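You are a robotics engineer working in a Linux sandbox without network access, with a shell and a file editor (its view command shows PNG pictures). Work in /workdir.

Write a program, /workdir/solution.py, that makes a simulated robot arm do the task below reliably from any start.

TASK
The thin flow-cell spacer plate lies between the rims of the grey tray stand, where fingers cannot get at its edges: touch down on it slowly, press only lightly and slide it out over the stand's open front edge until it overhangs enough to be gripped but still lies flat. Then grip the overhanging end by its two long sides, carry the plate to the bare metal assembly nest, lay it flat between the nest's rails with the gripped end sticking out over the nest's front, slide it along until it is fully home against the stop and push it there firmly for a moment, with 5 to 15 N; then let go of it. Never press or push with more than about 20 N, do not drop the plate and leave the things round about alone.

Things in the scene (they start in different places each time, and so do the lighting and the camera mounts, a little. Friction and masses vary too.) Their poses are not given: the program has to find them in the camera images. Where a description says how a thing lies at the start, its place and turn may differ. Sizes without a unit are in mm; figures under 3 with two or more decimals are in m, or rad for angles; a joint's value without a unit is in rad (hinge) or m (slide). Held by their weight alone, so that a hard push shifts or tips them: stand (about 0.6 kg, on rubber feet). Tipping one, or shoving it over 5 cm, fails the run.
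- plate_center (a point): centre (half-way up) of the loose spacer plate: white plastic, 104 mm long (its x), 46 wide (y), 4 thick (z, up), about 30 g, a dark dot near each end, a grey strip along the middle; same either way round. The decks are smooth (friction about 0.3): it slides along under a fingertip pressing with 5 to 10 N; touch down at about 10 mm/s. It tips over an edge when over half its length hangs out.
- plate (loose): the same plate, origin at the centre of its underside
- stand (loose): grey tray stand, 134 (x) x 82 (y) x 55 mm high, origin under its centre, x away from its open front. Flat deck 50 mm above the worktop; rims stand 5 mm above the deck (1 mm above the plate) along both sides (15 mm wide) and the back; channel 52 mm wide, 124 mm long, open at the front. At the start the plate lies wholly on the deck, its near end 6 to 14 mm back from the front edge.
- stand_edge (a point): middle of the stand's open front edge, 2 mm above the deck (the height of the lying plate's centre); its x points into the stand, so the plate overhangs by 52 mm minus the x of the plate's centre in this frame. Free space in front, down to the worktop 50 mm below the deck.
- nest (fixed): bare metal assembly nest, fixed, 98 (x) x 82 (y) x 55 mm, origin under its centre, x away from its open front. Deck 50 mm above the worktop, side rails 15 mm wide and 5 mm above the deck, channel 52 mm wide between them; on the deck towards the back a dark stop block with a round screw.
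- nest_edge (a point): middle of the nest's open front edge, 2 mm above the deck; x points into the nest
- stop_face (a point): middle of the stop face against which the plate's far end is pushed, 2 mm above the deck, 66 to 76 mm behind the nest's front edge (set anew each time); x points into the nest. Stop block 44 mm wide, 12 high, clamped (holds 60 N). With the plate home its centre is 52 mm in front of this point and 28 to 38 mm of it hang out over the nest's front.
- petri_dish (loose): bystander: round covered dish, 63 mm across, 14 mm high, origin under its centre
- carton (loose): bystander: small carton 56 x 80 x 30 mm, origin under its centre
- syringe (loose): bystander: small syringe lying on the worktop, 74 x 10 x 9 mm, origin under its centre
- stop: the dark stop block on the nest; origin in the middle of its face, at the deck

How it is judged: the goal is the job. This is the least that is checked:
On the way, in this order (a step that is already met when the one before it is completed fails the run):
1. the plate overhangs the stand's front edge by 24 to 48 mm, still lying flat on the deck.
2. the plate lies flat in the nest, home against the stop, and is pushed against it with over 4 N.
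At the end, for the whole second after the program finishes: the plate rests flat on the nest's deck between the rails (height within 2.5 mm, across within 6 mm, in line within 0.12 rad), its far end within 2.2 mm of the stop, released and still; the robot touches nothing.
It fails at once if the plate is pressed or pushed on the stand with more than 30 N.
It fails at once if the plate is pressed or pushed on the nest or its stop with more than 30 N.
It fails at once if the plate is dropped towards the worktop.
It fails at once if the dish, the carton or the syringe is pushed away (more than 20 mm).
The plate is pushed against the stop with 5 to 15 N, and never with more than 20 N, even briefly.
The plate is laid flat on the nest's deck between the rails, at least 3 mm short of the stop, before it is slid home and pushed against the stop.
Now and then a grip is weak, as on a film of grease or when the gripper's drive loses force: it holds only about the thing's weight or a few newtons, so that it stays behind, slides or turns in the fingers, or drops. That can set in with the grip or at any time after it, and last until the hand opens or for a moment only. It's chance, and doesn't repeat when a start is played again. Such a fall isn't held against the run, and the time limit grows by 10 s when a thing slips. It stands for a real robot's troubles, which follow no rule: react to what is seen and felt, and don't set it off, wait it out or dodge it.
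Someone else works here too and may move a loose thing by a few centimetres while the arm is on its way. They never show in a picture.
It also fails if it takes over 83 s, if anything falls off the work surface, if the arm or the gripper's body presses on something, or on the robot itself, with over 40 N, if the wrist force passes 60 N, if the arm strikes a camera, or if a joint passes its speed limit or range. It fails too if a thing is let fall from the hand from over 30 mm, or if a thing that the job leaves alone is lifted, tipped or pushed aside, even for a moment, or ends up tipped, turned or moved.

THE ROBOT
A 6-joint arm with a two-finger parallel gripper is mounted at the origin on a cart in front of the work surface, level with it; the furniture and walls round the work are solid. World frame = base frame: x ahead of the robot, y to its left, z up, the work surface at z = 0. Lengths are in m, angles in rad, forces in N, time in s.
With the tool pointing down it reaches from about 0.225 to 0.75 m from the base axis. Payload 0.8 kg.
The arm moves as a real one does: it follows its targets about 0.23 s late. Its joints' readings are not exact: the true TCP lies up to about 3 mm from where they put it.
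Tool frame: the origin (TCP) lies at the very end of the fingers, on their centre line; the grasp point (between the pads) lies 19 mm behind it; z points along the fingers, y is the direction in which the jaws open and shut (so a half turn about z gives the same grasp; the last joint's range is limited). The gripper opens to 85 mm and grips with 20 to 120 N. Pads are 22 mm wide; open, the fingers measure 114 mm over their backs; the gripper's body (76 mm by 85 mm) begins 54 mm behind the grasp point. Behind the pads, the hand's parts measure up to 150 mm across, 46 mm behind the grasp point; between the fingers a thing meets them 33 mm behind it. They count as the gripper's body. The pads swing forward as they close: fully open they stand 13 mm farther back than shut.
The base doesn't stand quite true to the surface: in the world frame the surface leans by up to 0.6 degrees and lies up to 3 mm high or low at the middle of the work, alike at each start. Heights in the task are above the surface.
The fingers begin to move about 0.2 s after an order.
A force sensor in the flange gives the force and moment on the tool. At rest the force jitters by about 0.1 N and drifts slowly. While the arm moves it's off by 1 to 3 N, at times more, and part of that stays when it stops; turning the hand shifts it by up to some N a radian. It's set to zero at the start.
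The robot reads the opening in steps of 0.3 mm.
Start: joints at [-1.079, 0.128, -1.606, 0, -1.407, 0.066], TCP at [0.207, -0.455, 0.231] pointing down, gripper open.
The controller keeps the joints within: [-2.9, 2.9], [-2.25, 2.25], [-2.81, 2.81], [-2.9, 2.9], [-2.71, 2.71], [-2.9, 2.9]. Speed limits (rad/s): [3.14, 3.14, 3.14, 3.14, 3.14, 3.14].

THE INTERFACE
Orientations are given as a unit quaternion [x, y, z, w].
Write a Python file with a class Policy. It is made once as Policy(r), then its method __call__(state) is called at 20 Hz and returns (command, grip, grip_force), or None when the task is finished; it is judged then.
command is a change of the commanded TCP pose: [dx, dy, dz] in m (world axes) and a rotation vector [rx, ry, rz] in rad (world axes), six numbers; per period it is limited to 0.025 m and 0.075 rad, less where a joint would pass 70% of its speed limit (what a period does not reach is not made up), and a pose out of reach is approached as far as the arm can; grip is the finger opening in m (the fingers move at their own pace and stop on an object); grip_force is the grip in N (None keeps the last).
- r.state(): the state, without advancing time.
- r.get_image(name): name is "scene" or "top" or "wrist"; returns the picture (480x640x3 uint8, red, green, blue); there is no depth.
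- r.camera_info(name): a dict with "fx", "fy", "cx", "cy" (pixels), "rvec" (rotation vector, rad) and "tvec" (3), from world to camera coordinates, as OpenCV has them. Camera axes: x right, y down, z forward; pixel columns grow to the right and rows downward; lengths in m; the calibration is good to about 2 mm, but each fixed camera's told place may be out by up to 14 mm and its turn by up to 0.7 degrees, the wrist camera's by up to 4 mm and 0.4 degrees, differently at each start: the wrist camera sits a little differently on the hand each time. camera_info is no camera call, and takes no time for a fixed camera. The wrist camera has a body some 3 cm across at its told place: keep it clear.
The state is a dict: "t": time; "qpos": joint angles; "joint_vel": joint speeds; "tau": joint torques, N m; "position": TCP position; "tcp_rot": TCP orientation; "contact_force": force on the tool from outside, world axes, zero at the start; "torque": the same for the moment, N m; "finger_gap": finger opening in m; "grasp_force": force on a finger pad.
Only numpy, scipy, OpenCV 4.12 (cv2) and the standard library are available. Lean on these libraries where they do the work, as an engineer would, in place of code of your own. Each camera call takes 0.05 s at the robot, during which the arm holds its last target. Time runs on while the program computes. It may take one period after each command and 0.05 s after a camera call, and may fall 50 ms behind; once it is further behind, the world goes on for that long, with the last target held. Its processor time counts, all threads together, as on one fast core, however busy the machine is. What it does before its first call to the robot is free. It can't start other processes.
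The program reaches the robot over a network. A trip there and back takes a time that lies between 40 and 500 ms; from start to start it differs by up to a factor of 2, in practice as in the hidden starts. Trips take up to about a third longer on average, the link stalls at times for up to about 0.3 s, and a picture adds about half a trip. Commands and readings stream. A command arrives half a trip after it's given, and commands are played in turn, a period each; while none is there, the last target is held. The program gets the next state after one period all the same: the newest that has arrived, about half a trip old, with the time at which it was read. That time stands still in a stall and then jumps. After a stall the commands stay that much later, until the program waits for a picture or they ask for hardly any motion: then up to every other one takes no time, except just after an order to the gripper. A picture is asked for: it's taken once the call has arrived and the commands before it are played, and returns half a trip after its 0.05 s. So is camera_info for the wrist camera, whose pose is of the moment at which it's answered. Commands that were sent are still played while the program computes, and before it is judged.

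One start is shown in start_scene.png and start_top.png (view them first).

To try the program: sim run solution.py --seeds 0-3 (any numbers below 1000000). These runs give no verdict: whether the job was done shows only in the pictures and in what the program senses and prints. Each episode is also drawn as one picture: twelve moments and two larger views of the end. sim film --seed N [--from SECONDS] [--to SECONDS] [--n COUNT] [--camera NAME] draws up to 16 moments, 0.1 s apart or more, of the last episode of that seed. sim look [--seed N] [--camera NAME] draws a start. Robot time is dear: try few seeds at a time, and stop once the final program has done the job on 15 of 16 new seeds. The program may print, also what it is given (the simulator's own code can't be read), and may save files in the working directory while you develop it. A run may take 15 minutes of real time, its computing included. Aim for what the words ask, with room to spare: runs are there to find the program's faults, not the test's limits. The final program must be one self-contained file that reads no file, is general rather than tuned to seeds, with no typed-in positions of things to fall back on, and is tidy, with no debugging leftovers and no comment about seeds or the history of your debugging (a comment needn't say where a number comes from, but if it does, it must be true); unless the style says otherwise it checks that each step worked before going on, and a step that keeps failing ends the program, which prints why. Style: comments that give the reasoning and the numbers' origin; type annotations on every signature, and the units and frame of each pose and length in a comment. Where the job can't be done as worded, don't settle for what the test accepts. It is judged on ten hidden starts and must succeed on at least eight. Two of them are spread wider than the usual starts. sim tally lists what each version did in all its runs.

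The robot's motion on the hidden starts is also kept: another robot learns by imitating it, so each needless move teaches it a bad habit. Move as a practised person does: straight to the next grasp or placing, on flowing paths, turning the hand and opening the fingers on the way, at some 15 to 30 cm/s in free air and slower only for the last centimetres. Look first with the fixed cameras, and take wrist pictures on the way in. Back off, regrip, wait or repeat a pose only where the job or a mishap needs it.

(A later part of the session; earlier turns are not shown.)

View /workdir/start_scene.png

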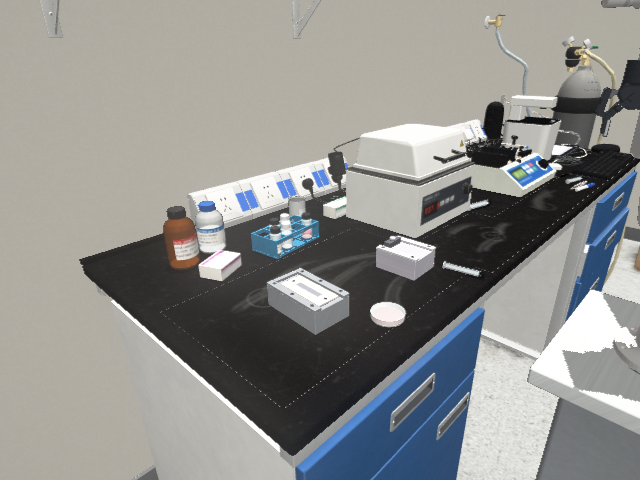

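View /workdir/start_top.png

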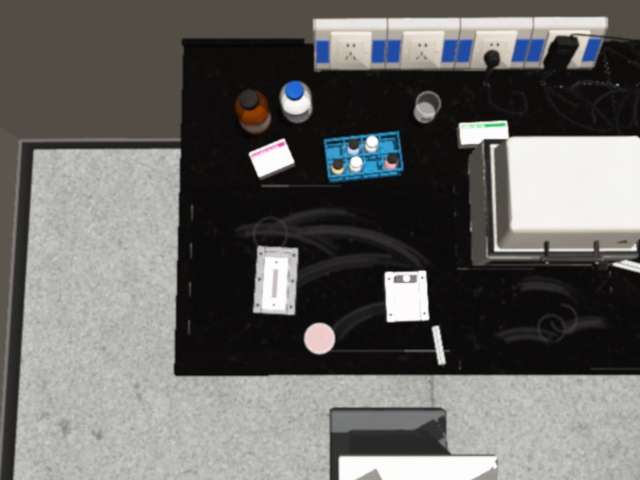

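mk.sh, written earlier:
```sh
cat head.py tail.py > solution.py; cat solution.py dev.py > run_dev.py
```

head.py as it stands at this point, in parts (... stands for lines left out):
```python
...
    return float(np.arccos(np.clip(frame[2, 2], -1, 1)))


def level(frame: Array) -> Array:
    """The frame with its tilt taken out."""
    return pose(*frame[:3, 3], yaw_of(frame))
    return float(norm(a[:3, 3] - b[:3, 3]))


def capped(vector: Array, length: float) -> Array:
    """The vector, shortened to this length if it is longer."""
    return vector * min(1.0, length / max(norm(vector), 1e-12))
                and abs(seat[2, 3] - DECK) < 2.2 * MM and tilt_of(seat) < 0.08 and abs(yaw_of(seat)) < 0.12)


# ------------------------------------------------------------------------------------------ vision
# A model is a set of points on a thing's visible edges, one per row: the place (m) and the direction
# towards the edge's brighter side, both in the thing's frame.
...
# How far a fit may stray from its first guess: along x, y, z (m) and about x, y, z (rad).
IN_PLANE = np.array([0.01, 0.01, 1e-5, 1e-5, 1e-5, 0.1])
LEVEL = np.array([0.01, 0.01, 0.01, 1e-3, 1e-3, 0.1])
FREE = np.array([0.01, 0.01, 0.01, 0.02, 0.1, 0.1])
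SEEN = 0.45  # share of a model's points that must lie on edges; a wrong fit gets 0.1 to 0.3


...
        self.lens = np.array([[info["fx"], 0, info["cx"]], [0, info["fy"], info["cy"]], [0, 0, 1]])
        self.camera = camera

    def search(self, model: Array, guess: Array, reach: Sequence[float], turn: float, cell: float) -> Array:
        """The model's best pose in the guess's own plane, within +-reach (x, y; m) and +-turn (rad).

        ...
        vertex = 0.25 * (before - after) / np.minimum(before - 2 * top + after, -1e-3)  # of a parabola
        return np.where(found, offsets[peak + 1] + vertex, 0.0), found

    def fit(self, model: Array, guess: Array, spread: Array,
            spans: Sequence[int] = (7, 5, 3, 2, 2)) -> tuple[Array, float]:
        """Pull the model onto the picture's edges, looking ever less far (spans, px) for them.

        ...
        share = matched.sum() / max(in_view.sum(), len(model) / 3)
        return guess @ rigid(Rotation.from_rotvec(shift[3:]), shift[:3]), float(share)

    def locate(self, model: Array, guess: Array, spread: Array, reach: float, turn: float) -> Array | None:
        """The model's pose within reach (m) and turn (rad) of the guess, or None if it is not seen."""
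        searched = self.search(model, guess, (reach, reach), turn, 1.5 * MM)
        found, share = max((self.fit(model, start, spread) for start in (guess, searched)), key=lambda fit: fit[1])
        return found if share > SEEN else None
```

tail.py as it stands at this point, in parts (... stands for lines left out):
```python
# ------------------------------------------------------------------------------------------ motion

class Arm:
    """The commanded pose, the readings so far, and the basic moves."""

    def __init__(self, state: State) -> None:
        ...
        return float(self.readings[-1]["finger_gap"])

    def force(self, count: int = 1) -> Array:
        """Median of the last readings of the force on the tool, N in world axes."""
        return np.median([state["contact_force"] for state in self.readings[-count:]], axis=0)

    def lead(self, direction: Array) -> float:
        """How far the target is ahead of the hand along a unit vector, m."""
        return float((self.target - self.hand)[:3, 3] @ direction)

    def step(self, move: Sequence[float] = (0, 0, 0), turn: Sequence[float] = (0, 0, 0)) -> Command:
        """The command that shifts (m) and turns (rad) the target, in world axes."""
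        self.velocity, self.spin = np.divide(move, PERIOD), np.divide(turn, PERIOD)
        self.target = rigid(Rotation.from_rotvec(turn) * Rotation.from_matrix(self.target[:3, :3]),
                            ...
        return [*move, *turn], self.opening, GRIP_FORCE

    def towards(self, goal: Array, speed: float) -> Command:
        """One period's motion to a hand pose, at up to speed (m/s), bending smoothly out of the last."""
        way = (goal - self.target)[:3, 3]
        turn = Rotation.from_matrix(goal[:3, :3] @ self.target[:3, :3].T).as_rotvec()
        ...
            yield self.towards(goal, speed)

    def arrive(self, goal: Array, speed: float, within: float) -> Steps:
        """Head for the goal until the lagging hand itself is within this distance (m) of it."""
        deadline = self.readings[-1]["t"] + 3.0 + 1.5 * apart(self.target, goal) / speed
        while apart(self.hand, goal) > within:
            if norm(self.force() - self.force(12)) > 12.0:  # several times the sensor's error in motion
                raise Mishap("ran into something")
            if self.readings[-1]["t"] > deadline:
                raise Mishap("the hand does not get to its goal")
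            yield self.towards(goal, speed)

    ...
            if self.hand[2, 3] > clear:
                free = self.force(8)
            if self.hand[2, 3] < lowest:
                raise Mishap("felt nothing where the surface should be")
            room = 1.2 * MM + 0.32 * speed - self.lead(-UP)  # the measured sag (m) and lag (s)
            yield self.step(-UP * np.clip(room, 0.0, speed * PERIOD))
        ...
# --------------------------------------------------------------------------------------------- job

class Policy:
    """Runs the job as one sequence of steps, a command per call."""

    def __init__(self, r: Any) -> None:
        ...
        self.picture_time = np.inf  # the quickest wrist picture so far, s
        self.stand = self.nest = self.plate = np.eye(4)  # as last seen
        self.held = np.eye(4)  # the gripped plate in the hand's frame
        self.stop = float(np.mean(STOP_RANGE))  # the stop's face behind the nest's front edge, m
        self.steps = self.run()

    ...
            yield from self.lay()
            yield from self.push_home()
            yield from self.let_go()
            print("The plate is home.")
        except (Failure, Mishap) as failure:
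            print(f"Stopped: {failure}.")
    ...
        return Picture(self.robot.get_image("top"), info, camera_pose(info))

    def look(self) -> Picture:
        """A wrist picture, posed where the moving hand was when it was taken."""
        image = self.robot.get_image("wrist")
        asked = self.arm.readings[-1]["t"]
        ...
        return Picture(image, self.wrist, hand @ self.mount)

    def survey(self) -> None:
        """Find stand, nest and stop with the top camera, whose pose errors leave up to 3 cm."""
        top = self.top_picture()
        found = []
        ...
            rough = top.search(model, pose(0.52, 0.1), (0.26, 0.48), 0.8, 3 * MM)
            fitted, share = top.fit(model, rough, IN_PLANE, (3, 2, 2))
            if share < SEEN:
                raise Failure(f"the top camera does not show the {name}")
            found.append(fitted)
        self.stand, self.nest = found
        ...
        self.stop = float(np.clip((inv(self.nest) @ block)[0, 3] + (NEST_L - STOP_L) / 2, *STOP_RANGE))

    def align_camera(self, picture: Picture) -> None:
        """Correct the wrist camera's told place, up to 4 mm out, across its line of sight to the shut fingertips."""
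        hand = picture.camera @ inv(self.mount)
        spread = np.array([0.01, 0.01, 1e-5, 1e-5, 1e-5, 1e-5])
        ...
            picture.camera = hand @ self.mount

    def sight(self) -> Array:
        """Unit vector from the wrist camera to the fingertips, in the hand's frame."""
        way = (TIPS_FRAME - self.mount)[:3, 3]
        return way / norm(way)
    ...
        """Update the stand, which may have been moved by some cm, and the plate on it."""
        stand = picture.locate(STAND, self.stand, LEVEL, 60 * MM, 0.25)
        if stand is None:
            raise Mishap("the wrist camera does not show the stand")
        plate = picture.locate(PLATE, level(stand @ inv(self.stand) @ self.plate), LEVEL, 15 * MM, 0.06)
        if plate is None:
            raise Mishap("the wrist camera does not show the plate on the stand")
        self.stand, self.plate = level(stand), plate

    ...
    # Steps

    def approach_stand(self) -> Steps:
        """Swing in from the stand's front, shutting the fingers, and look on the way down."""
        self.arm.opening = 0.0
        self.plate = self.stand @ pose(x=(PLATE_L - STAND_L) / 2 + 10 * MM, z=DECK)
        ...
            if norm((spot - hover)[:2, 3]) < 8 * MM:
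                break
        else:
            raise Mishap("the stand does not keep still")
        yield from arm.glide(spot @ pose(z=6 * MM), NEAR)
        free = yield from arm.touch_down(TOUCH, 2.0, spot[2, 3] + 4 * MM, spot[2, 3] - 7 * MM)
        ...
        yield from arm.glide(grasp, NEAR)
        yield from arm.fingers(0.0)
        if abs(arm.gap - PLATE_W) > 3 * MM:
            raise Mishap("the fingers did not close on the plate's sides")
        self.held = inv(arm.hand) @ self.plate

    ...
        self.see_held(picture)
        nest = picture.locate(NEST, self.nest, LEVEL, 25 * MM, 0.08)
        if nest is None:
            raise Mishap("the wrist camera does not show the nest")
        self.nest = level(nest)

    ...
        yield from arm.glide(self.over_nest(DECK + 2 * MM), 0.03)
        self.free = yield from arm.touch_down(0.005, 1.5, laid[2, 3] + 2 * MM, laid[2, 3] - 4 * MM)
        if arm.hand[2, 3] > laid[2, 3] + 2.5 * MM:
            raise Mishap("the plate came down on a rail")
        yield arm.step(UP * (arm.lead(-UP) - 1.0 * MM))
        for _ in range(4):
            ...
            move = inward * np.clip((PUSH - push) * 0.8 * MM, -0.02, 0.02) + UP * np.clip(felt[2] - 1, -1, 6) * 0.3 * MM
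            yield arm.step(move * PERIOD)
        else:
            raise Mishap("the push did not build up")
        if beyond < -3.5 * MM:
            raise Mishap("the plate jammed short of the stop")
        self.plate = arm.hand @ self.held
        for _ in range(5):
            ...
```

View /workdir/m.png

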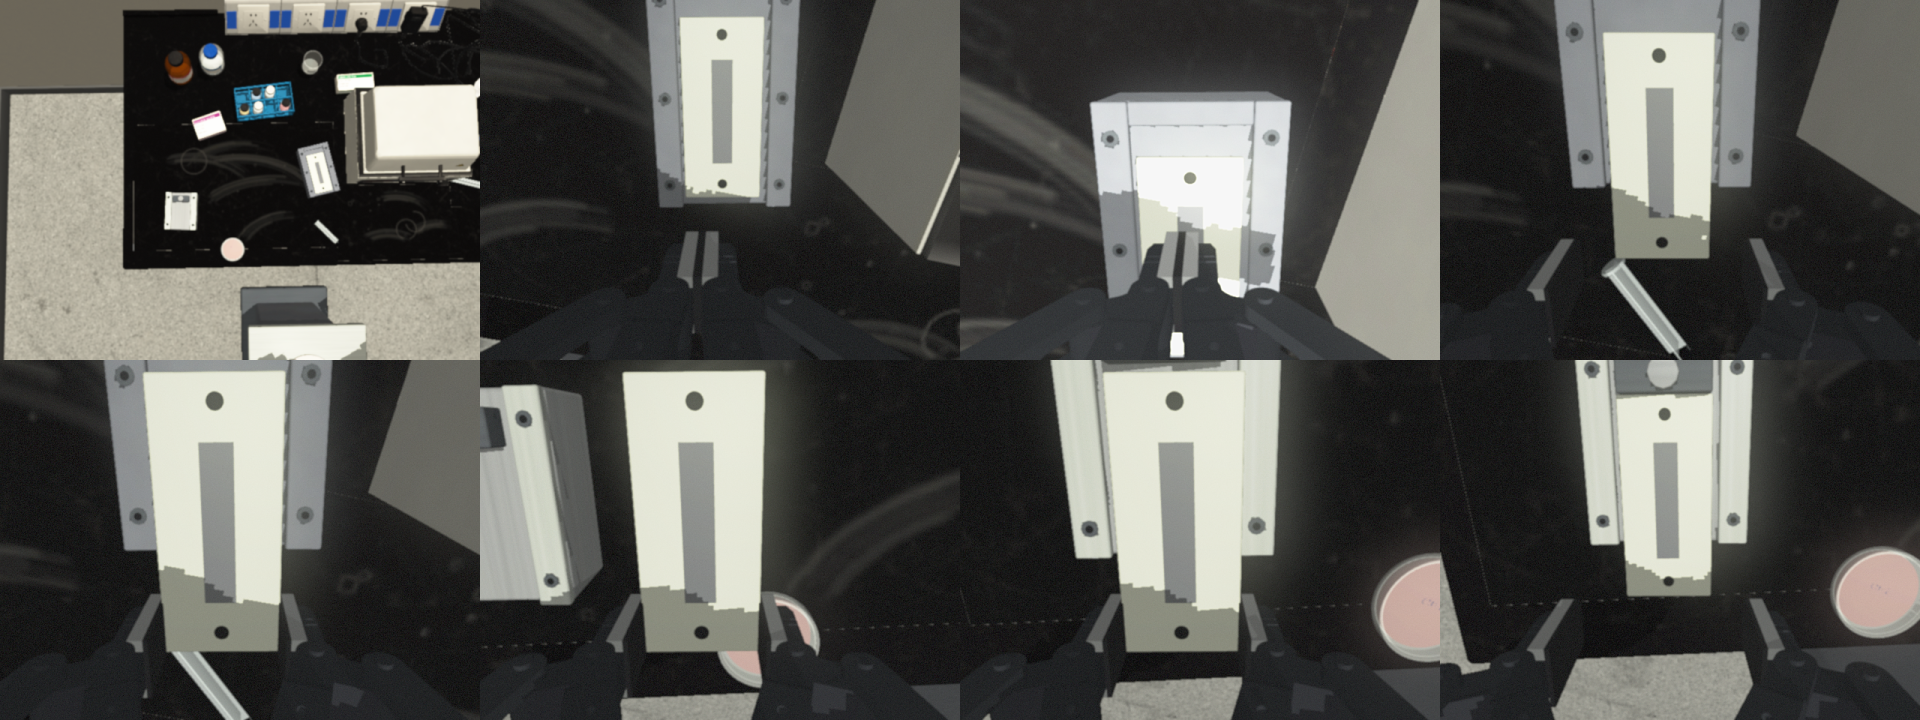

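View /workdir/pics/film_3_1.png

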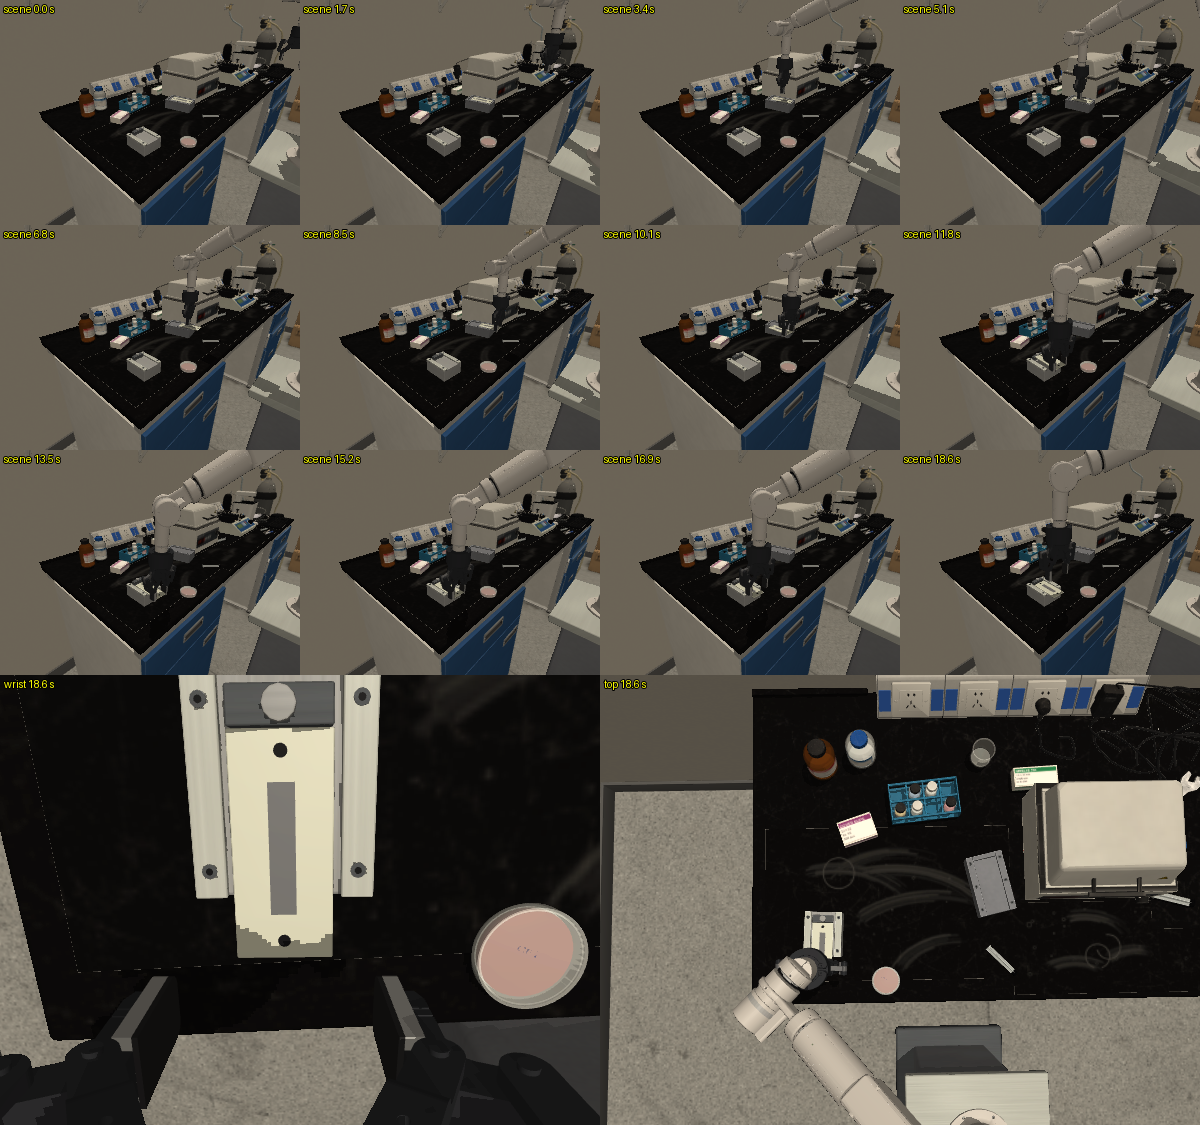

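```bash
cd /workdir; python3 - <<'E'
s=open('head.py').read()
s=s.replace('''FREE = np.array([0.01, 0.01, 0.01, 0.02, 0.1, 0.1])
''','''FREE = np.array([0.01, 0.01, 0.01, 0.1, 0.1, 0.1])
WIDE = (14, 10, 7, 5, 3, 2, 2)  # edge search spans (px) for a poor first guess
''')
s=s.replace('''    def locate(self, model: Array, guess: Array, spread: Array, reach: float, turn: float) -> Array | None:
        """The model's pose within reach (m) and turn (rad) of the guess, or None if it is not seen."""
        searched = self.search(model, guess, (reach, reach), turn, 1.5 * MM)
        found, share = max((self.fit(model, start, spread) for start in (guess, searched)), key=lambda fit: fit[1])
        return found if share > SEEN else None
''','''    def best_fit(self, model: Array, guesses: Sequence[Array], spread: Array, spans: Sequence[int]) -> Array | None:
        """The best of the fits from several first guesses, or None if the thing is not seen."""
        found, share = max((self.fit(model, guess, spread, spans) for guess in guesses), key=lambda fit: fit[1])
        return found if share > SEEN else None

    def locate(self, model: Array, guess: Array, spread: Array, reach: float, turn: float) -> Array | None:
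        """The model's pose within reach (m) and turn (rad) of the guess, or None if it is not seen."""
        searched = self.search(model, guess, (reach, reach), turn, 1.5 * MM)
        return self.best_fit(model, (searched, guess), spread, CLOSE)
''')
s=s.replace('''    def fit(self, model: Array, guess: Array, spread: Array,
            spans: Sequence[int] = (7, 5, 3, 2, 2)) -> tuple[Array, float]:''','''    def fit(self, model: Array, guess: Array, spread: Array, spans: Sequence[int]) -> tuple[Array, float]:''')
s=s.replace('''WIDE = (14, 10, 7, 5, 3, 2, 2)  # edge search spans (px) for a poor first guess
''','''# How far a fit's successive rounds look for edges, px, by how good its first guess is.
TIGHT, CLOSE, WIDE = (3, 2, 2), (7, 5, 3, 2, 2), (14, 10, 7, 5, 3, 2, 2)
''')
s=s.replace('''def level(frame''','''def pitch_of(frame: Array) -> float:
    """How far the frame's x axis dips, rad."""
    return float(np.arctan2(-frame[2, 0], frame[2, 2]))


def level(frame''')
s=s.replace('''# ------------------------------------------------------------------------------------------ vision''','''def is_over(frame: Array, fixture: Array, length: float, margin: float) -> bool:
    """Whether the frame's origin is within margin (m) of the outline of a fixture of this length (m)."""
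    x, y = (inv(fixture) @ frame)[:2, 3]
    return bool(abs(x) < length / 2 + margin and abs(y) < FIXTURE_W / 2 + margin)


# Places on the plate, in its frame.
GRIP_POINT = pose(x=INSET - PLATE_L / 2, z=PLATE_T / 2)
FAR_END = pose(x=PLATE_L / 2)


def hinged(plate: Array, hinge: Array, pitch: float) -> Array:
    """The plate turned by pitch (rad) about a place on it (plate frame)."""
    return plate @ hinge @ pose(pitch=pitch) @ inv(hinge)


# ------------------------------------------------------------------------------------------ vision''')
open('head.py','w').write(s)
E
cat > tail.py <<'E'
# ------------------------------------------------------------------------------------------ motion

LAG = 0.3  # s from a command to the reading that shows it, as measured: the arm's lag and the link


class Arm:
    """The commanded pose, the readings so far, and the basic moves."""

    def __init__(self, state: State) -> None:
        self.readings = [state]
        self.target = hand_pose(state)
        self.velocity = np.zeros(3)  # of the target, m/s
        self.spin = np.zeros(3)  # of the target, rad/s
        self.opening = float(state["finger_gap"])  # as ordered, m
        self.holding = False

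    def read(self, state: State) -> None:
        """Keep a state unless it is the last one again, as it is while the link stalls."""
        if state["t"] > self.readings[-1]["t"]:
            self.readings.append(state)

    @property
    def hand(self) -> Array:
        """The hand's newest pose."""
        return hand_pose(self.readings[-1])

    @property
    def gap(self) -> float:
        """The fingers' newest opening, m."""
        return float(self.readings[-1]["finger_gap"])

    def force(self, count: int = 1) -> Array:
        """Median of the last readings of the force on the tool, N in world axes."""
        return np.median([state["contact_force"] for state in self.readings[-count:]], axis=0)

    def lead(self, direction: Array) -> float:
        """How far the target is ahead of the hand along a unit vector, m."""
        return float((self.target - self.hand)[:3, 3] @ direction)

    def step(self, move: Sequence[float] = (0, 0, 0), turn: Sequence[float] = (0, 0, 0)) -> Command:
        """The command that shifts (m) and turns (rad) the target, in world axes."""
        if self.holding and self.gap < PLATE_W - 8 * MM:
            self.holding = False
            raise Mishap("the plate slipped out of the fingers")
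        self.velocity, self.spin = np.divide(move, PERIOD), np.divide(turn, PERIOD)
        self.target = rigid(Rotation.from_rotvec(turn) * Rotation.from_matrix(self.target[:3, :3]),
                            self.target[:3, 3] + move)
        return [*move, *turn], self.opening, GRIP_FORCE

    def jump(self, move: Array) -> Command:
        """Shift the target (m) at once, without leaving it any speed."""
        command = self.step(move)
        self.velocity = np.zeros(3)
        return command

    def towards(self, goal: Array, speed: float) -> Command:
        """One period's motion to a hand pose, at up to speed (m/s), bending smoothly out of the last."""
        now, usual = self.force(), self.force(12)
        if norm(now - usual) > 11.0 and norm(now) > norm(usual):  # N, well above the error in motion
            raise Mishap("the hand ran into something")
        way = (goal - self.target)[:3, 3]
        turn = Rotation.from_matrix(goal[:3, :3] @ self.target[:3, :3].T).as_rotvec()
        velocity = capped(way / PERIOD, min(speed, np.sqrt(2 * 0.5 * norm(way))))  # brakes at 0.5 m/s^2
        spin = capped(turn / PERIOD, min(0.9, np.sqrt(2 * 2.0 * norm(turn))))  # and at 2 rad/s^2
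        return self.step((self.velocity + capped(velocity - self.velocity, 1.2 * PERIOD)) * PERIOD,
                         (self.spin + capped(spin - self.spin, 5.0 * PERIOD)) * PERIOD)

    def glide(self, goal: Array, speed: float, blend: float = 1e-4) -> Steps:
        """Take the target to the goal, or to within blend (m) of it, so that the next move rounds the corner."""
        while separation(self.target, goal) > blend:
            yield self.towards(goal, speed)

    def arrive(self, goal: Array, speed: float, within: float) -> Steps:
        """Head for the goal until the lagging hand itself is within this distance (m) of it."""
        deadline = self.readings[-1]["t"] + 4.0 + 1.5 * separation(self.target, goal) / speed
        while separation(self.hand, goal) > within:
            if self.readings[-1]["t"] > deadline:
                raise Mishap("the hand does not get to its goal")
            yield self.towards(goal, speed)

    def halt(self) -> Steps:
        """Stop short: take the target back to where the hand is."""
        here = self.hand[:3, 3]
        while norm(here - self.target[:3, 3]) > 1e-4:
            yield self.jump(capped(here - self.target[:3, 3], 15 * MM))

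    def fingers(self, opening: float) -> Steps:
        """Order an opening (m) and wait until the fingers have moved and come to rest, 2 s at most."""
        self.opening, self.holding, before = opening, False, self.gap
        for _ in range(round(2.0 / PERIOD)):
            yield self.step()
            at_rest = np.ptp([state["finger_gap"] for state in self.readings[-3:]]) < 0.7 * MM
            if abs(self.gap - opening) < 8 * MM or (abs(self.gap - before) > 2 * MM and at_rest):
                return

    def touch_down(self, speed: float, threshold: float, expected: float, doubt: float) -> Steps:
        """Sink at speed (m/s) until the force rises by threshold (N); return its reading before (N, world).

        Contact is expected at that TCP height, give or take doubt (both m); until then the sensor's
        offset is followed. The target never leads the hand by more than it does in free air, which
        bounds the force however late the readings come.
        """
        free = self.force(6)
        while (self.force() - free)[2] < threshold:
            if self.hand[2, 3] > expected + doubt / 2:
                free = self.force(8)
            if self.hand[2, 3] < expected - doubt:
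                raise Mishap("felt nothing where the surface should be")
            room = 1.5 * MM + LAG * speed - self.lead(-UP)  # the joints' friction takes about 1 mm
            yield self.step(-UP * np.clip(room, 0.1 * speed * PERIOD, speed * PERIOD))
        return free


# --------------------------------------------------------------------------------------------- job

class Policy:
    """Runs the job as one sequence of steps, a command per call."""

    def __init__(self, r: Any) -> None:
        self.robot = r
        self.arm = Arm(r.state())
        self.wrist = r.camera_info("wrist")
        self.mount = inv(self.arm.hand) @ camera_pose(self.wrist)  # the camera in the hand's frame
        self.picture_time = np.inf  # the quickest wrist picture so far, s
        self.stand = self.nest = self.plate = np.eye(4)  # as last seen
        self.held = np.eye(4)  # the gripped plate in the hand's frame
        self.stop = float(np.mean(STOP_RANGE))  # the stop's face behind the nest's front edge, m
        self.free = np.zeros(3)  # the force sensor's last reading out of contact, N in world axes
        self.steps = self.run()

    def __call__(self, state: State) -> Command | None:
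        self.arm.read(state)
        return next(self.steps, None)

    def run(self) -> Steps:
        """Do the job; after a mishap find the plate again and go on from wherever it lies."""
        try:
            self.survey()
            for attempt in range(TRIES):
                try:
                    yield from self.recover() if attempt else self.approach_stand()
                    if self.needs_sliding():
                        yield from self.slide_out()
                    yield from self.grip()
                    if not lies_in(self.plate, self.nest):
                        yield from self.carry()
                        yield from self.lay()
                    yield from self.push_home()
                    yield from self.let_go()
                    print("The plate is home.")
                    return
                except Mishap as mishap:
                    print(f"Try {attempt + 1}: {mishap}.")
            raise Failure(f"{TRIES} tries have failed")
        except Failure as failure:
            print(f"Giving up: {failure}.")

    # Seeing

    def top_picture(self) -> Picture:
        """A picture from the fixed camera above the bench."""
        info = self.robot.camera_info("top")
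        return Picture(self.robot.get_image("top"), info, camera_pose(info))

    def look(self) -> Picture:
        """A wrist picture, posed where the moving hand was when it was taken."""
        asked = self.arm.readings[-1]["t"]
        image = self.robot.get_image("wrist")
        self.arm.read(self.robot.state())
        recent = self.arm.readings[-3:]
        times = np.array([state["t"] for state in recent]) - recent[-1]["t"]
        # A picture costs 0.05 s and 1.5 trips; the reading after it is 0.05 s and half a trip younger.
        self.picture_time = min(self.picture_time, max(recent[-1]["t"] - asked, 0.05))
        age = 0.05 + (self.picture_time - 0.05) / 3
        hand = self.arm.hand
        hand[:3, 3] = np.polyval(np.polyfit(times, [state["position"] for state in recent], 2), -age)
        return Picture(image, self.wrist, hand @ self.mount)

    def survey(self) -> None:
        """Find stand, nest and stop with the top camera, whose pose errors leave up to 3 cm."""
        top = self.top_picture()
        found = []
        for name, model in (("stand", STAND), ("nest", NEST)):
            # Searched: all the worktop ahead that is within reach, and any turn that faces the robot.
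            rough = top.search(model, pose(x=0.52), (0.26, 0.56), 0.8, 3 * MM)
            found.append(top.best_fit(model, [rough], IN_PLANE, TIGHT))
            if found[-1] is None:
                raise Failure(f"the top camera does not show the {name}")
        self.stand, self.nest = found
        self.plate = self.stand @ pose(x=(PLATE_L - STAND_L) / 2 + 10 * MM, z=DECK)  # 6 to 14 mm back
        block, _ = top.fit(STOP, self.nest @ pose(x=self.stop + (STOP_L - NEST_L) / 2), IN_PLANE, TIGHT)
        self.stop = float(np.clip((inv(self.nest) @ block)[0, 3] + (NEST_L - STOP_L) / 2, *STOP_RANGE))

    def sight(self) -> Array:
        """Unit vector from the wrist camera to the fingertips, in the hand's frame."""
        way = (TIPS_FRAME - self.mount)[:3, 3]
        return way / norm(way)

    def align_camera(self, picture: Picture) -> None:
        """Correct the wrist camera's told place, up to 4 mm out, across its line of sight to the shut fingertips."""
        hand = picture.camera @ inv(self.mount)
        rough = picture.search(TIPS, hand @ TIPS_FRAME, (14 * MM, 7 * MM), 0.0, 0.5 * MM)
        tips = picture.best_fit(TIPS, [rough], IN_PLANE * (1, 1, 1, 1, 1, 1e-4), TIGHT)
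        if tips is not None:  # otherwise the told place has to do
            error, sight = (inv(hand) @ tips - TIPS_FRAME)[:3, 3], self.sight()
            self.mount[:3, 3] -= error - (error @ sight) * sight
            picture.camera = hand @ self.mount

    def see_stand(self, picture: Picture) -> None:
        """Update the stand, which may have been moved by some cm, and with it the plate that it carries."""
        stand = picture.locate(STAND, self.stand, LEVEL, 60 * MM, 0.25)
        if stand is None:
            raise Mishap("the wrist camera does not show the stand")
        self.plate = level(stand) @ inv(self.stand) @ self.plate
        self.stand = level(stand)

    def see_plate(self, picture: Picture) -> None:
        """Update the loose plate, from a guess that is good to 2 or 3 cm."""
        plate = picture.locate(PLATE, self.plate, FREE, 30 * MM, 0.2)
        if plate is None:
            raise Mishap("the wrist camera does not show the plate")
        self.plate = flattened(picture, plate)

    def see_nest(self, picture: Picture) -> None:
        """Update the nest; its rails show on both sides of the plate."""
        nest = picture.locate(NEST, self.nest, LEVEL, 25 * MM, 0.08)
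        if nest is None:
            raise Mishap("the wrist camera does not show the nest")
        self.nest = level(nest)

    def has_slipped(self, picture: Picture) -> bool:
        """Update the plate's pose in the fingers and tell whether it has changed."""
        hand, before = picture.camera @ inv(self.mount), self.held
        plate, share = picture.fit(PLATE, hand @ before, FREE, CLOSE)
        if share < 0.65:
            # Gripped by one end, a slipping plate swings down about the pads.
            swung = [hinged(hand @ before, GRIP_POINT, pitch) for pitch in np.arange(-0.16, 1.6, 0.08)]
            plate = picture.best_fit(PLATE, [hand @ before, *swung], FREE, WIDE)
        if plate is None:
            self.arm.holding = False
            raise Mishap("the plate is not seen in the fingers")
        self.held = inv(hand) @ flattened(picture, plate)
        return apart(self.held @ FAR_END, before @ FAR_END) > 5 * MM

    def needs_sliding(self) -> bool:
        """Whether the plate is on the stand with its overhang not well inside the 24 to 48 mm allowed."""
        on_stand = is_over(self.plate, self.stand, STAND_L, 0.0) and (self.plate - self.stand)[2, 3] > DECK / 2
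        return on_stand and not 28 * MM < overhang(self.plate, self.stand) < 46 * MM

    def over_nest(self, height: float) -> Array:
        """The hand's pose that holds the plate level over its place in the nest, height (m) above the worktop."""
        return self.nest @ pose(x=self.stop - SHORT - (NEST_L + PLATE_L) / 2, z=height) @ inv(self.held)

    # The job's steps

    def approach_stand(self) -> Steps:
        """Swing in from the stand's front, shutting the fingers, and look on the way down."""
        self.arm.opening = 0.0
        yield from self.arm.glide(self.stand @ pose(x=-0.09, z=0.18), TRAVEL, blend=0.08)
        yield from self.arm.arrive(self.stand @ pose(x=0.0, z=0.125), TRAVEL, within=0.055)
        picture = self.look()
        self.align_camera(picture)
        self.see_stand(picture)
        self.see_plate(picture)

    def press_on_plate(self) -> Steps:
        """Come down with the shut fingertips, look once more in case the stand was moved, and touch."""
        arm = self.arm
        arm.opening = 0.0
        tip = pose(x=PRESS_AT, z=PLATE_T)  # plate frame
        for _ in range(TRIES):
            # 12 mm up, the fingertips clear the rims despite the camera's remaining error in height.
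            hover = level(self.plate) @ tip @ pose(z=12 * MM)
            yield from arm.arrive(hover, NEAR, within=12 * MM)
            picture = self.look()
            picture.crop_below(picture.camera @ inv(self.mount) @ TIPS_FRAME)
            self.see_stand(picture)
            spot = level(self.plate) @ tip
            if norm((spot - hover)[:2, 3]) < 8 * MM and arm.gap < 2 * MM:
                break
        else:
            raise Mishap("the stand does not keep still")
        yield from arm.glide(spot @ pose(z=6 * MM), NEAR)
        self.free = yield from arm.touch_down(TOUCH, 2.0, spot[2, 3], 8 * MM)
        # The touch shows the camera's error along its line of sight, which the fingertips could not.
        error = self.sight() * (arm.hand - spot)[2, 3] / self.sight()[2]  # m, in the hand's frame
        if norm(error) > 8 * MM:
            raise Mishap("touched something other than the plate")
        self.mount[:3, 3] += error
        correction = pose(*arm.hand[:3, :3] @ error)
        self.stand, self.plate = correction @ self.stand, correction @ self.plate
        # Take back the lead that the lag left, except 0.8 mm: the arm gives about 7 N per mm.
        yield arm.jump(UP * (LAG * TOUCH - 0.8 * MM))

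    def slide_out(self) -> Steps:
        """Draw the plate over the stand's front edge under a light press, then check it."""
        arm = self.arm
        yield from self.press_on_plate()
        shift = -self.stand[:3, 0] * (OVERHANG - overhang(self.plate, self.stand))  # m
        hand_end, target_end = (pose(*shift) @ start for start in (arm.hand, arm.target))
        for _ in range(round(4.0 / PERIOD)):
            if apart(arm.hand, hand_end) < 5 * MM:  # it covers the rest before the lift takes effect
                break
            excess = (arm.force(3) - self.free)[2] - PRESS
            speed = min(SLIDE, norm(arm.velocity[:2]) + 0.2 * PERIOD)
            along = capped((target_end - arm.target)[:3, 3] * (1, 1, 0), speed * PERIOD)
            yield arm.step(along + UP * np.clip(excess, -5, 10) * 0.25 * MM * PERIOD)
        self.plate = pose(*shift) @ self.plate

        # Up, and back past the plate's end while the fingers open.
        yield from arm.glide(pose(z=25 * MM) @ arm.target, NEAR, blend=15 * MM)
        arm.opening = OPENING
        yield from arm.arrive(self.above_grip(), NEAR, within=14 * MM)
        picture = self.look()
        self.see_stand(picture)
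        self.see_plate(picture)
        if self.needs_sliding():
            raise Mishap(f"the plate overhangs by {overhang(self.plate, self.stand) / MM:.0f} mm")

    def grasp(self) -> Array:
        """The upright hand's pose for gripping the plate's end."""
        grasp = level(self.plate @ GRIP_POINT) @ pose(z=-DEPTH - PLATE_T / 2)
        # A plate that lies on the worktop is taken by the very tips, which at its width stand
        # 2.5 mm behind the TCP; they stay 1 mm above the worktop.
        lowest = min((self.plate @ pose(x=s * PLATE_L / 2))[2, 3] for s in (-1, 1))
        if lowest < DECK / 2:
            grasp[2, 3] = max(grasp[2, 3], lowest - 1.5 * MM)
        return grasp

    def above_grip(self) -> Array:
        """The hand's pose from which the wrist camera has the whole plate in view before the grip."""
        return level(self.plate @ GRIP_POINT) @ pose(z=20 * MM)

    def grip(self) -> Steps:
        """Go down astride the plate's end and close on its long sides."""
        arm, grasp = self.arm, self.grasp()
        yield from arm.arrive(grasp, NEAR, within=12 * MM if self.plate[2, 3] - grasp[2, 3] > 8 * MM else 3 * MM)
        yield from arm.glide(grasp, NEAR)
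        yield from arm.fingers(0.0)
        if abs(arm.gap - PLATE_W) > 4 * MM:
            raise Mishap("the fingers did not close on the plate's sides")
        arm.holding = True
        self.free = arm.force(10)  # most of these readings are from before the pads met the plate
        # Closing lines the plate up between the pads.
        held = inv(arm.hand) @ self.plate
        self.held = pose(held[0, 3], 0.0, held[2, 3], pitch=pitch_of(held))

    def carry(self) -> Steps:
        """Lift the plate and take it over the nest, checking the grip at the start, on the way and there."""
        arm = self.arm
        lowest = min((self.plate @ pose(x=s * PLATE_L / 2))[2, 3] for s in (-1, 1))
        yield from arm.arrive(pose(z=self.stand[2, 3] + CARRY - lowest) @ arm.target, NEAR, within=22 * MM)
        if self.has_slipped(self.look()):
            raise Mishap("the plate slipped as it was lifted")
        yield from arm.glide(self.over_nest(CARRY + self.stand[2, 3] - self.nest[2, 3]), TRAVEL, blend=60 * MM)
        if self.has_slipped(self.look()):
            yield from self.level_plate()
        yield from arm.arrive(self.over_nest(RIM + 10 * MM + self.stand[2, 3] - self.nest[2, 3]), TRAVEL, within=6 * MM)
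        picture = self.look()
        slipped = self.has_slipped(picture)
        self.see_nest(picture)
        if slipped:
            raise Mishap("the plate slipped on its way to the nest")

    def lay(self) -> Steps:
        """Line the plate up above the rails and sink until the deck is felt."""
        arm, laid = self.arm, self.over_nest(DECK)
        yield from arm.arrive(self.over_nest(RIM + 1 * MM), NEAR, within=6 * MM)
        yield from arm.glide(self.over_nest(DECK + 1.5 * MM), 0.03)
        speed = 0.005  # m/s: gently, or the deck would lever the plate round in the pads
        self.free = yield from arm.touch_down(speed, 1.5, laid[2, 3], 4 * MM)
        if arm.hand[2, 3] > laid[2, 3] + 3 * MM:
            raise Mishap("the plate came down on a rail")
        yield arm.jump(UP * (LAG * speed + 0.3 * MM))

    def push_home(self) -> Steps:
        """Slide the plate along the deck into the stop and hold the push there for half a second."""
        arm, inward = self.arm, self.nest[:3, 0]
        firm = 0  # periods for which the push has been near its goal
        for _ in range(round(8.0 / PERIOD)):
            felt = arm.force(2) - self.free
            push = -felt @ inward
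            beyond = reach_in(arm.hand @ self.held, self.nest) - self.stop
            if beyond > 4.5 * MM:
                raise Mishap("the plate slid in the fingers instead of pushing")
            firm = firm + 1 if push > PUSH - 2 else 0
            if firm * PERIOD >= 0.5:
                break
            # Speeds in proportion to the missing force: 8 mm/s while sliding, dying away at the stop;
            # and the deck is kept in light touch, with 1 N.
            velocity = inward * (PUSH - push) * 0.8 * MM + UP * max(felt[2] - 1.0, -1.0) * 0.35 * MM
            yield arm.step(velocity * PERIOD)
        else:
            raise Mishap("the push did not build up")
        if beyond < -4 * MM:
            raise Mishap("the plate jammed short of the stop")
        self.plate = arm.hand @ self.held
        yield arm.jump(-inward * (arm.lead(inward) - 0.7 * MM))  # ease off, or the freed hand springs on

    def let_go(self) -> Steps:
        """Open, rise, and check on the way up that the plate stayed where it was pushed."""
        arm, pushed = self.arm, reach_in(self.plate, self.nest)
        yield from arm.fingers(OPENING)
        away = pose(z=70 * MM) @ arm.target
        yield from arm.arrive(away, 0.18, within=35 * MM)
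        picture = self.look()
        self.see_nest(picture)
        self.see_plate(picture)
        print('final', lies_in(self.plate, self.nest), reach_in(self.plate, self.nest), pushed, self.stop)
        if not lies_in(self.plate, self.nest) or reach_in(self.plate, self.nest) < pushed - 1.8 * MM:
            raise Mishap("the released plate is not home")
        yield from arm.glide(away, 0.18)

    # After a mishap

    def level_plate(self) -> Steps:
        """The plate has dipped in the fingers: if they hold it there, tilt the hand to make up for it."""
        if abs(pitch_of(self.held)) > 0.6:  # rad; much further and its far end is down on the worktop
            raise Mishap("the plate swung down in the fingers")
        grip_point = self.arm.hand @ self.held @ GRIP_POINT
        yield from self.arm.halt()
        yield from self.arm.arrive(level(grip_point) @ inv(self.held @ GRIP_POINT), NEAR, within=4 * MM)
        if self.has_slipped(self.look()):
            raise Mishap("the plate keeps slipping in the fingers")

    def recover(self) -> Steps:
        """Get the plate out of the hand, as only a fresh grip can be trusted, and find it again."""
        arm = self.arm
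        yield from arm.halt()
        if arm.holding:
            yield from self.set_down()
        elif arm.opening == 0.0 and arm.gap > 5 * MM or apart(level(arm.hand), self.plate) > 0.1:
            self.plate = level(arm.hand @ self.held)
        if arm.gap < PLATE_W - 8 * MM:  # shut fingers may still be pressing on something
            yield from arm.glide(pose(z=15 * MM) @ arm.target, NEAR, blend=5 * MM)
        yield from arm.fingers(OPENING)
        try:
            yield from self.inspect()
        except Mishap:
            yield from self.search_for_plate()
            yield from self.inspect()

    def set_down(self) -> Steps:
        """Lower the plate flat, in the channel of the fixture under it or else on the worktop.

        Its far end lands first and the plate turns about it, slipping round in the pads.
        """
        arm = self.arm
        yield from arm.arrive(arm.target, NEAR, within=5 * MM)
        self.has_slipped(self.look())
        plate = arm.hand @ self.held
        far, run_on = level(plate @ FAR_END), 0.0
        high = far[2, 3] > self.stand[2, 3] + DECK - 6 * MM
        if high and is_over(far, self.nest, NEST_L, PLATE_W / 2):
            place = self.over_nest(DECK) @ self.held
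            if lies_in(plate, self.nest):
                self.plate = plate
                return
        elif high and is_over(far, self.stand, STAND_L, PLATE_W / 2):
            place = self.stand @ pose(x=(PLATE_L - STAND_L) / 2 - OVERHANG, z=DECK)
        else:
            place = pose(z=self.stand[2, 3] - far[2, 3]) @ far @ inv(FAR_END)
            run_on = PLATE_L * (1 - np.cos(pitch_of(plate)))
        grip_in_hand = pose(*(self.held @ GRIP_POINT)[:3, 3])
        grip_in_hand[1, 3] = 0.0
        for pitch in np.linspace(pitch_of(plate), 0.0, 8):
            # Once it is flat enough to slide, the far end runs on, so that the hand ends below
            # where it was and not further back among the bystanders.
            ahead = pose(x=run_on * max(0.0, 1 - pitch / 0.7))
            goal = level(hinged(place @ ahead, FAR_END, pitch) @ GRIP_POINT) @ inv(grip_in_hand)
            goal[2, 3] = max(goal[2, 3] + 1.5 * MM, self.stand[2, 3] + 2 * MM)
            yield from arm.glide(goal, 0.05, blend=3 * MM)
        yield from arm.arrive(goal, 0.05, within=3 * MM)
        self.plate = place @ ahead

    def inspect(self) -> Steps:
        """Look at the loose plate from above the end that will be gripped."""
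        yield from self.arm.arrive(self.above_grip(), NEAR, within=4 * MM)
        picture = self.look()
        self.see_plate(picture)
        stand = picture.locate(STAND, self.stand, LEVEL, 30 * MM, 0.2)
        if stand is not None and is_over(self.plate, self.stand, STAND_L, 0.0):
            self.stand = level(stand)

    def search_for_plate(self) -> Steps:
        """Rise for a wide view of where the plate was lost, find it, and go over its better end."""
        arm = self.arm
        around = pose(*self.plate[:2, 3], self.stand[2, 3], yaw_of(self.nest))
        yield from arm.glide(pose(z=0.1 - arm.target[2, 3]) @ arm.target, TRAVEL, blend=25 * MM)
        yield from arm.arrive(around @ pose(x=-0.02, z=0.2), TRAVEL, within=6 * MM)
        picture = self.look()
        # It may lie on the worktop, on a fixture, or aslant between the two.
        flat = [picture.search(PLATE, around @ pose(z=z), (0.12, 0.2), np.pi / 2, 2.5 * MM) for z in (0, DECK / 2, DECK)]
        plate = picture.best_fit(PLATE, [guess @ pose(pitch=pitch) for guess in flat for pitch in (0, -0.5, 0.5)], FREE, WIDE)
        if plate is None:
            raise Mishap("the plate is not to be seen")
        self.plate = min((plate, plate @ pose(yaw=np.pi)), key=self.awkwardness)
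        yield from arm.arrive(pose(z=0.1 - self.above_grip()[2, 3]) @ self.above_grip(), TRAVEL, within=20 * MM)

    def awkwardness(self, plate: Array) -> float:
        """Cost of gripping the plate by this pose's near end: the hand's turn (rad), more if it is hemmed in."""
        grip = level(plate @ GRIP_POINT)
        turn = abs(yaw_of(inv(self.nest) @ grip))
        if turn > 2.2 or abs(yaw_of(pose(yaw=-np.arctan2(grip[1, 3], grip[0, 3])) @ grip)) > 2.7:
            return np.inf  # beyond the last joint's range, there or on the way
        fingers = [grip @ pose(y=y) for y in np.linspace(-50 * MM, 50 * MM, 5)]
        return turn + 2 * sum(is_over(finger, fixture, length, PAD_W / 2) for finger in fingers
                              for fixture, length in ((self.stand, STAND_L), (self.nest, NEST_L)))
E
python3 - <<'E'
s=open('/workdir/head.py').read()
s=s.replace('''def capped(''','''def separation(a: Array, b: Array) -> float:
    """How far one hand pose is from another, m; a turn counts as the way it moves the held plate's far end."""
    return max(apart(a, b), PLATE_L * float(Rotation.from_matrix(a[:3, :3].T @ b[:3, :3]).magnitude()))


def capped(''')
s=s.replace('''    def search(self''','''    def crop_below(self, frame: Array) -> None:
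        """Drop the rows from a frame's origin down, where the hand hides the scene."""
        seen = self.lens @ (inv(self.camera) @ frame)[:3, 3]
        self.grey = self.grey[:int(seen[1] / seen[2])]

    def search(self''')
s=s.rstrip()+'''


def flattened(picture: Picture, plate: Array) -> Array:
    """The plate's pose, refitted as level if its tilt is too small to tell from the fit's scatter."""
    return level(picture.fit(PLATE, level(plate), LEVEL, TIGHT)[0]) if tilt_of(plate) < 0.035 else plate


'''
open('/workdir/head.py','w').write(s)
E
sh mk.sh; sim run run_dev.py --seeds 2-7
```

```text
seed 2: ran (19.31 s, 0.38 s of it while the program computed)
  peaks (forces smoothed over 0.04 s; joint_speed as a share of its limit): {'wrist_N': 14.05, 'joint_speed': 0.28}
  printed:
    final True 0.0726123469781487 0.07222403594696494 0.07125372622428791
    The plate is home.
    d/r003_37332.pkl
seed 3: ran (17.71 s, 0.39 s of it while the program computed)
  peaks (forces smoothed over 0.04 s; joint_speed as a share of its limit): {'wrist_N': 12.52, 'joint_speed': 0.32}
  printed:
    final True 0.07199313813233363 0.07117863247027209 0.07198232320240891
    The plate is home.
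    d/r003_37325.pkl
seed 4: ran (18.86 s, 0.33 s of it while the program computed)
  peaks (forces smoothed over 0.04 s; joint_speed as a share of its limit): {'wrist_N': 14.16, 'joint_speed': 0.27}
  printed:
    final True 0.07358375214437954 0.07374874624242259 0.07209529391327216
    The plate is home.
    d/r003_37352.pkl
seed 5: ran (17.26 s, 0.42 s of it while the program computed)
  peaks (forces smoothed over 0.04 s; joint_speed as a share of its limit): {'wrist_N': 13.09, 'joint_speed': 0.24}
  printed:
    final True 0.07574960455915072 0.0756625911635446 0.07453263317051204
    The plate is home.
    d/r003_37395.pkl
seed 6: ran (18.55 s, 0.4 s of it while the program computed)
  peaks (forces smoothed over 0.04 s; joint_speed as a share of its limit): {'wrist_N': 20.86, 'joint_speed': 0.25}
  printed:
    final True 0.07552780747561941 0.07573241304337766 0.0735799167493639
    The plate is home.
    d/r007_51878.pkl
seed 7: ran (17.66 s, 0.41 s of it while the program computed)
  peaks (forces smoothed over 0.04 s; joint_speed as a share of its limit): {'wrist_N': 12.81, 'joint_speed': 0.21}
  printed:
    final True 0.07034845055565145 0.07046539311528202 0.06980280826615967
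    The plate is home.
    d/r007_51896.pkl
seed 2 drawn, picture: /workdir/pics/film_9_2.png
seed 3 drawn, picture: /workdir/pics/film_9_3.png
seed 4 drawn, picture: /workdir/pics/film_9_4.png
seed 5 drawn, picture: /workdir/pics/film_9_5.png
seed 6 drawn, picture: /workdir/pics/film_9_6.png
seed 7 drawn, picture: /workdir/pics/film_9_7.png
6 run
```

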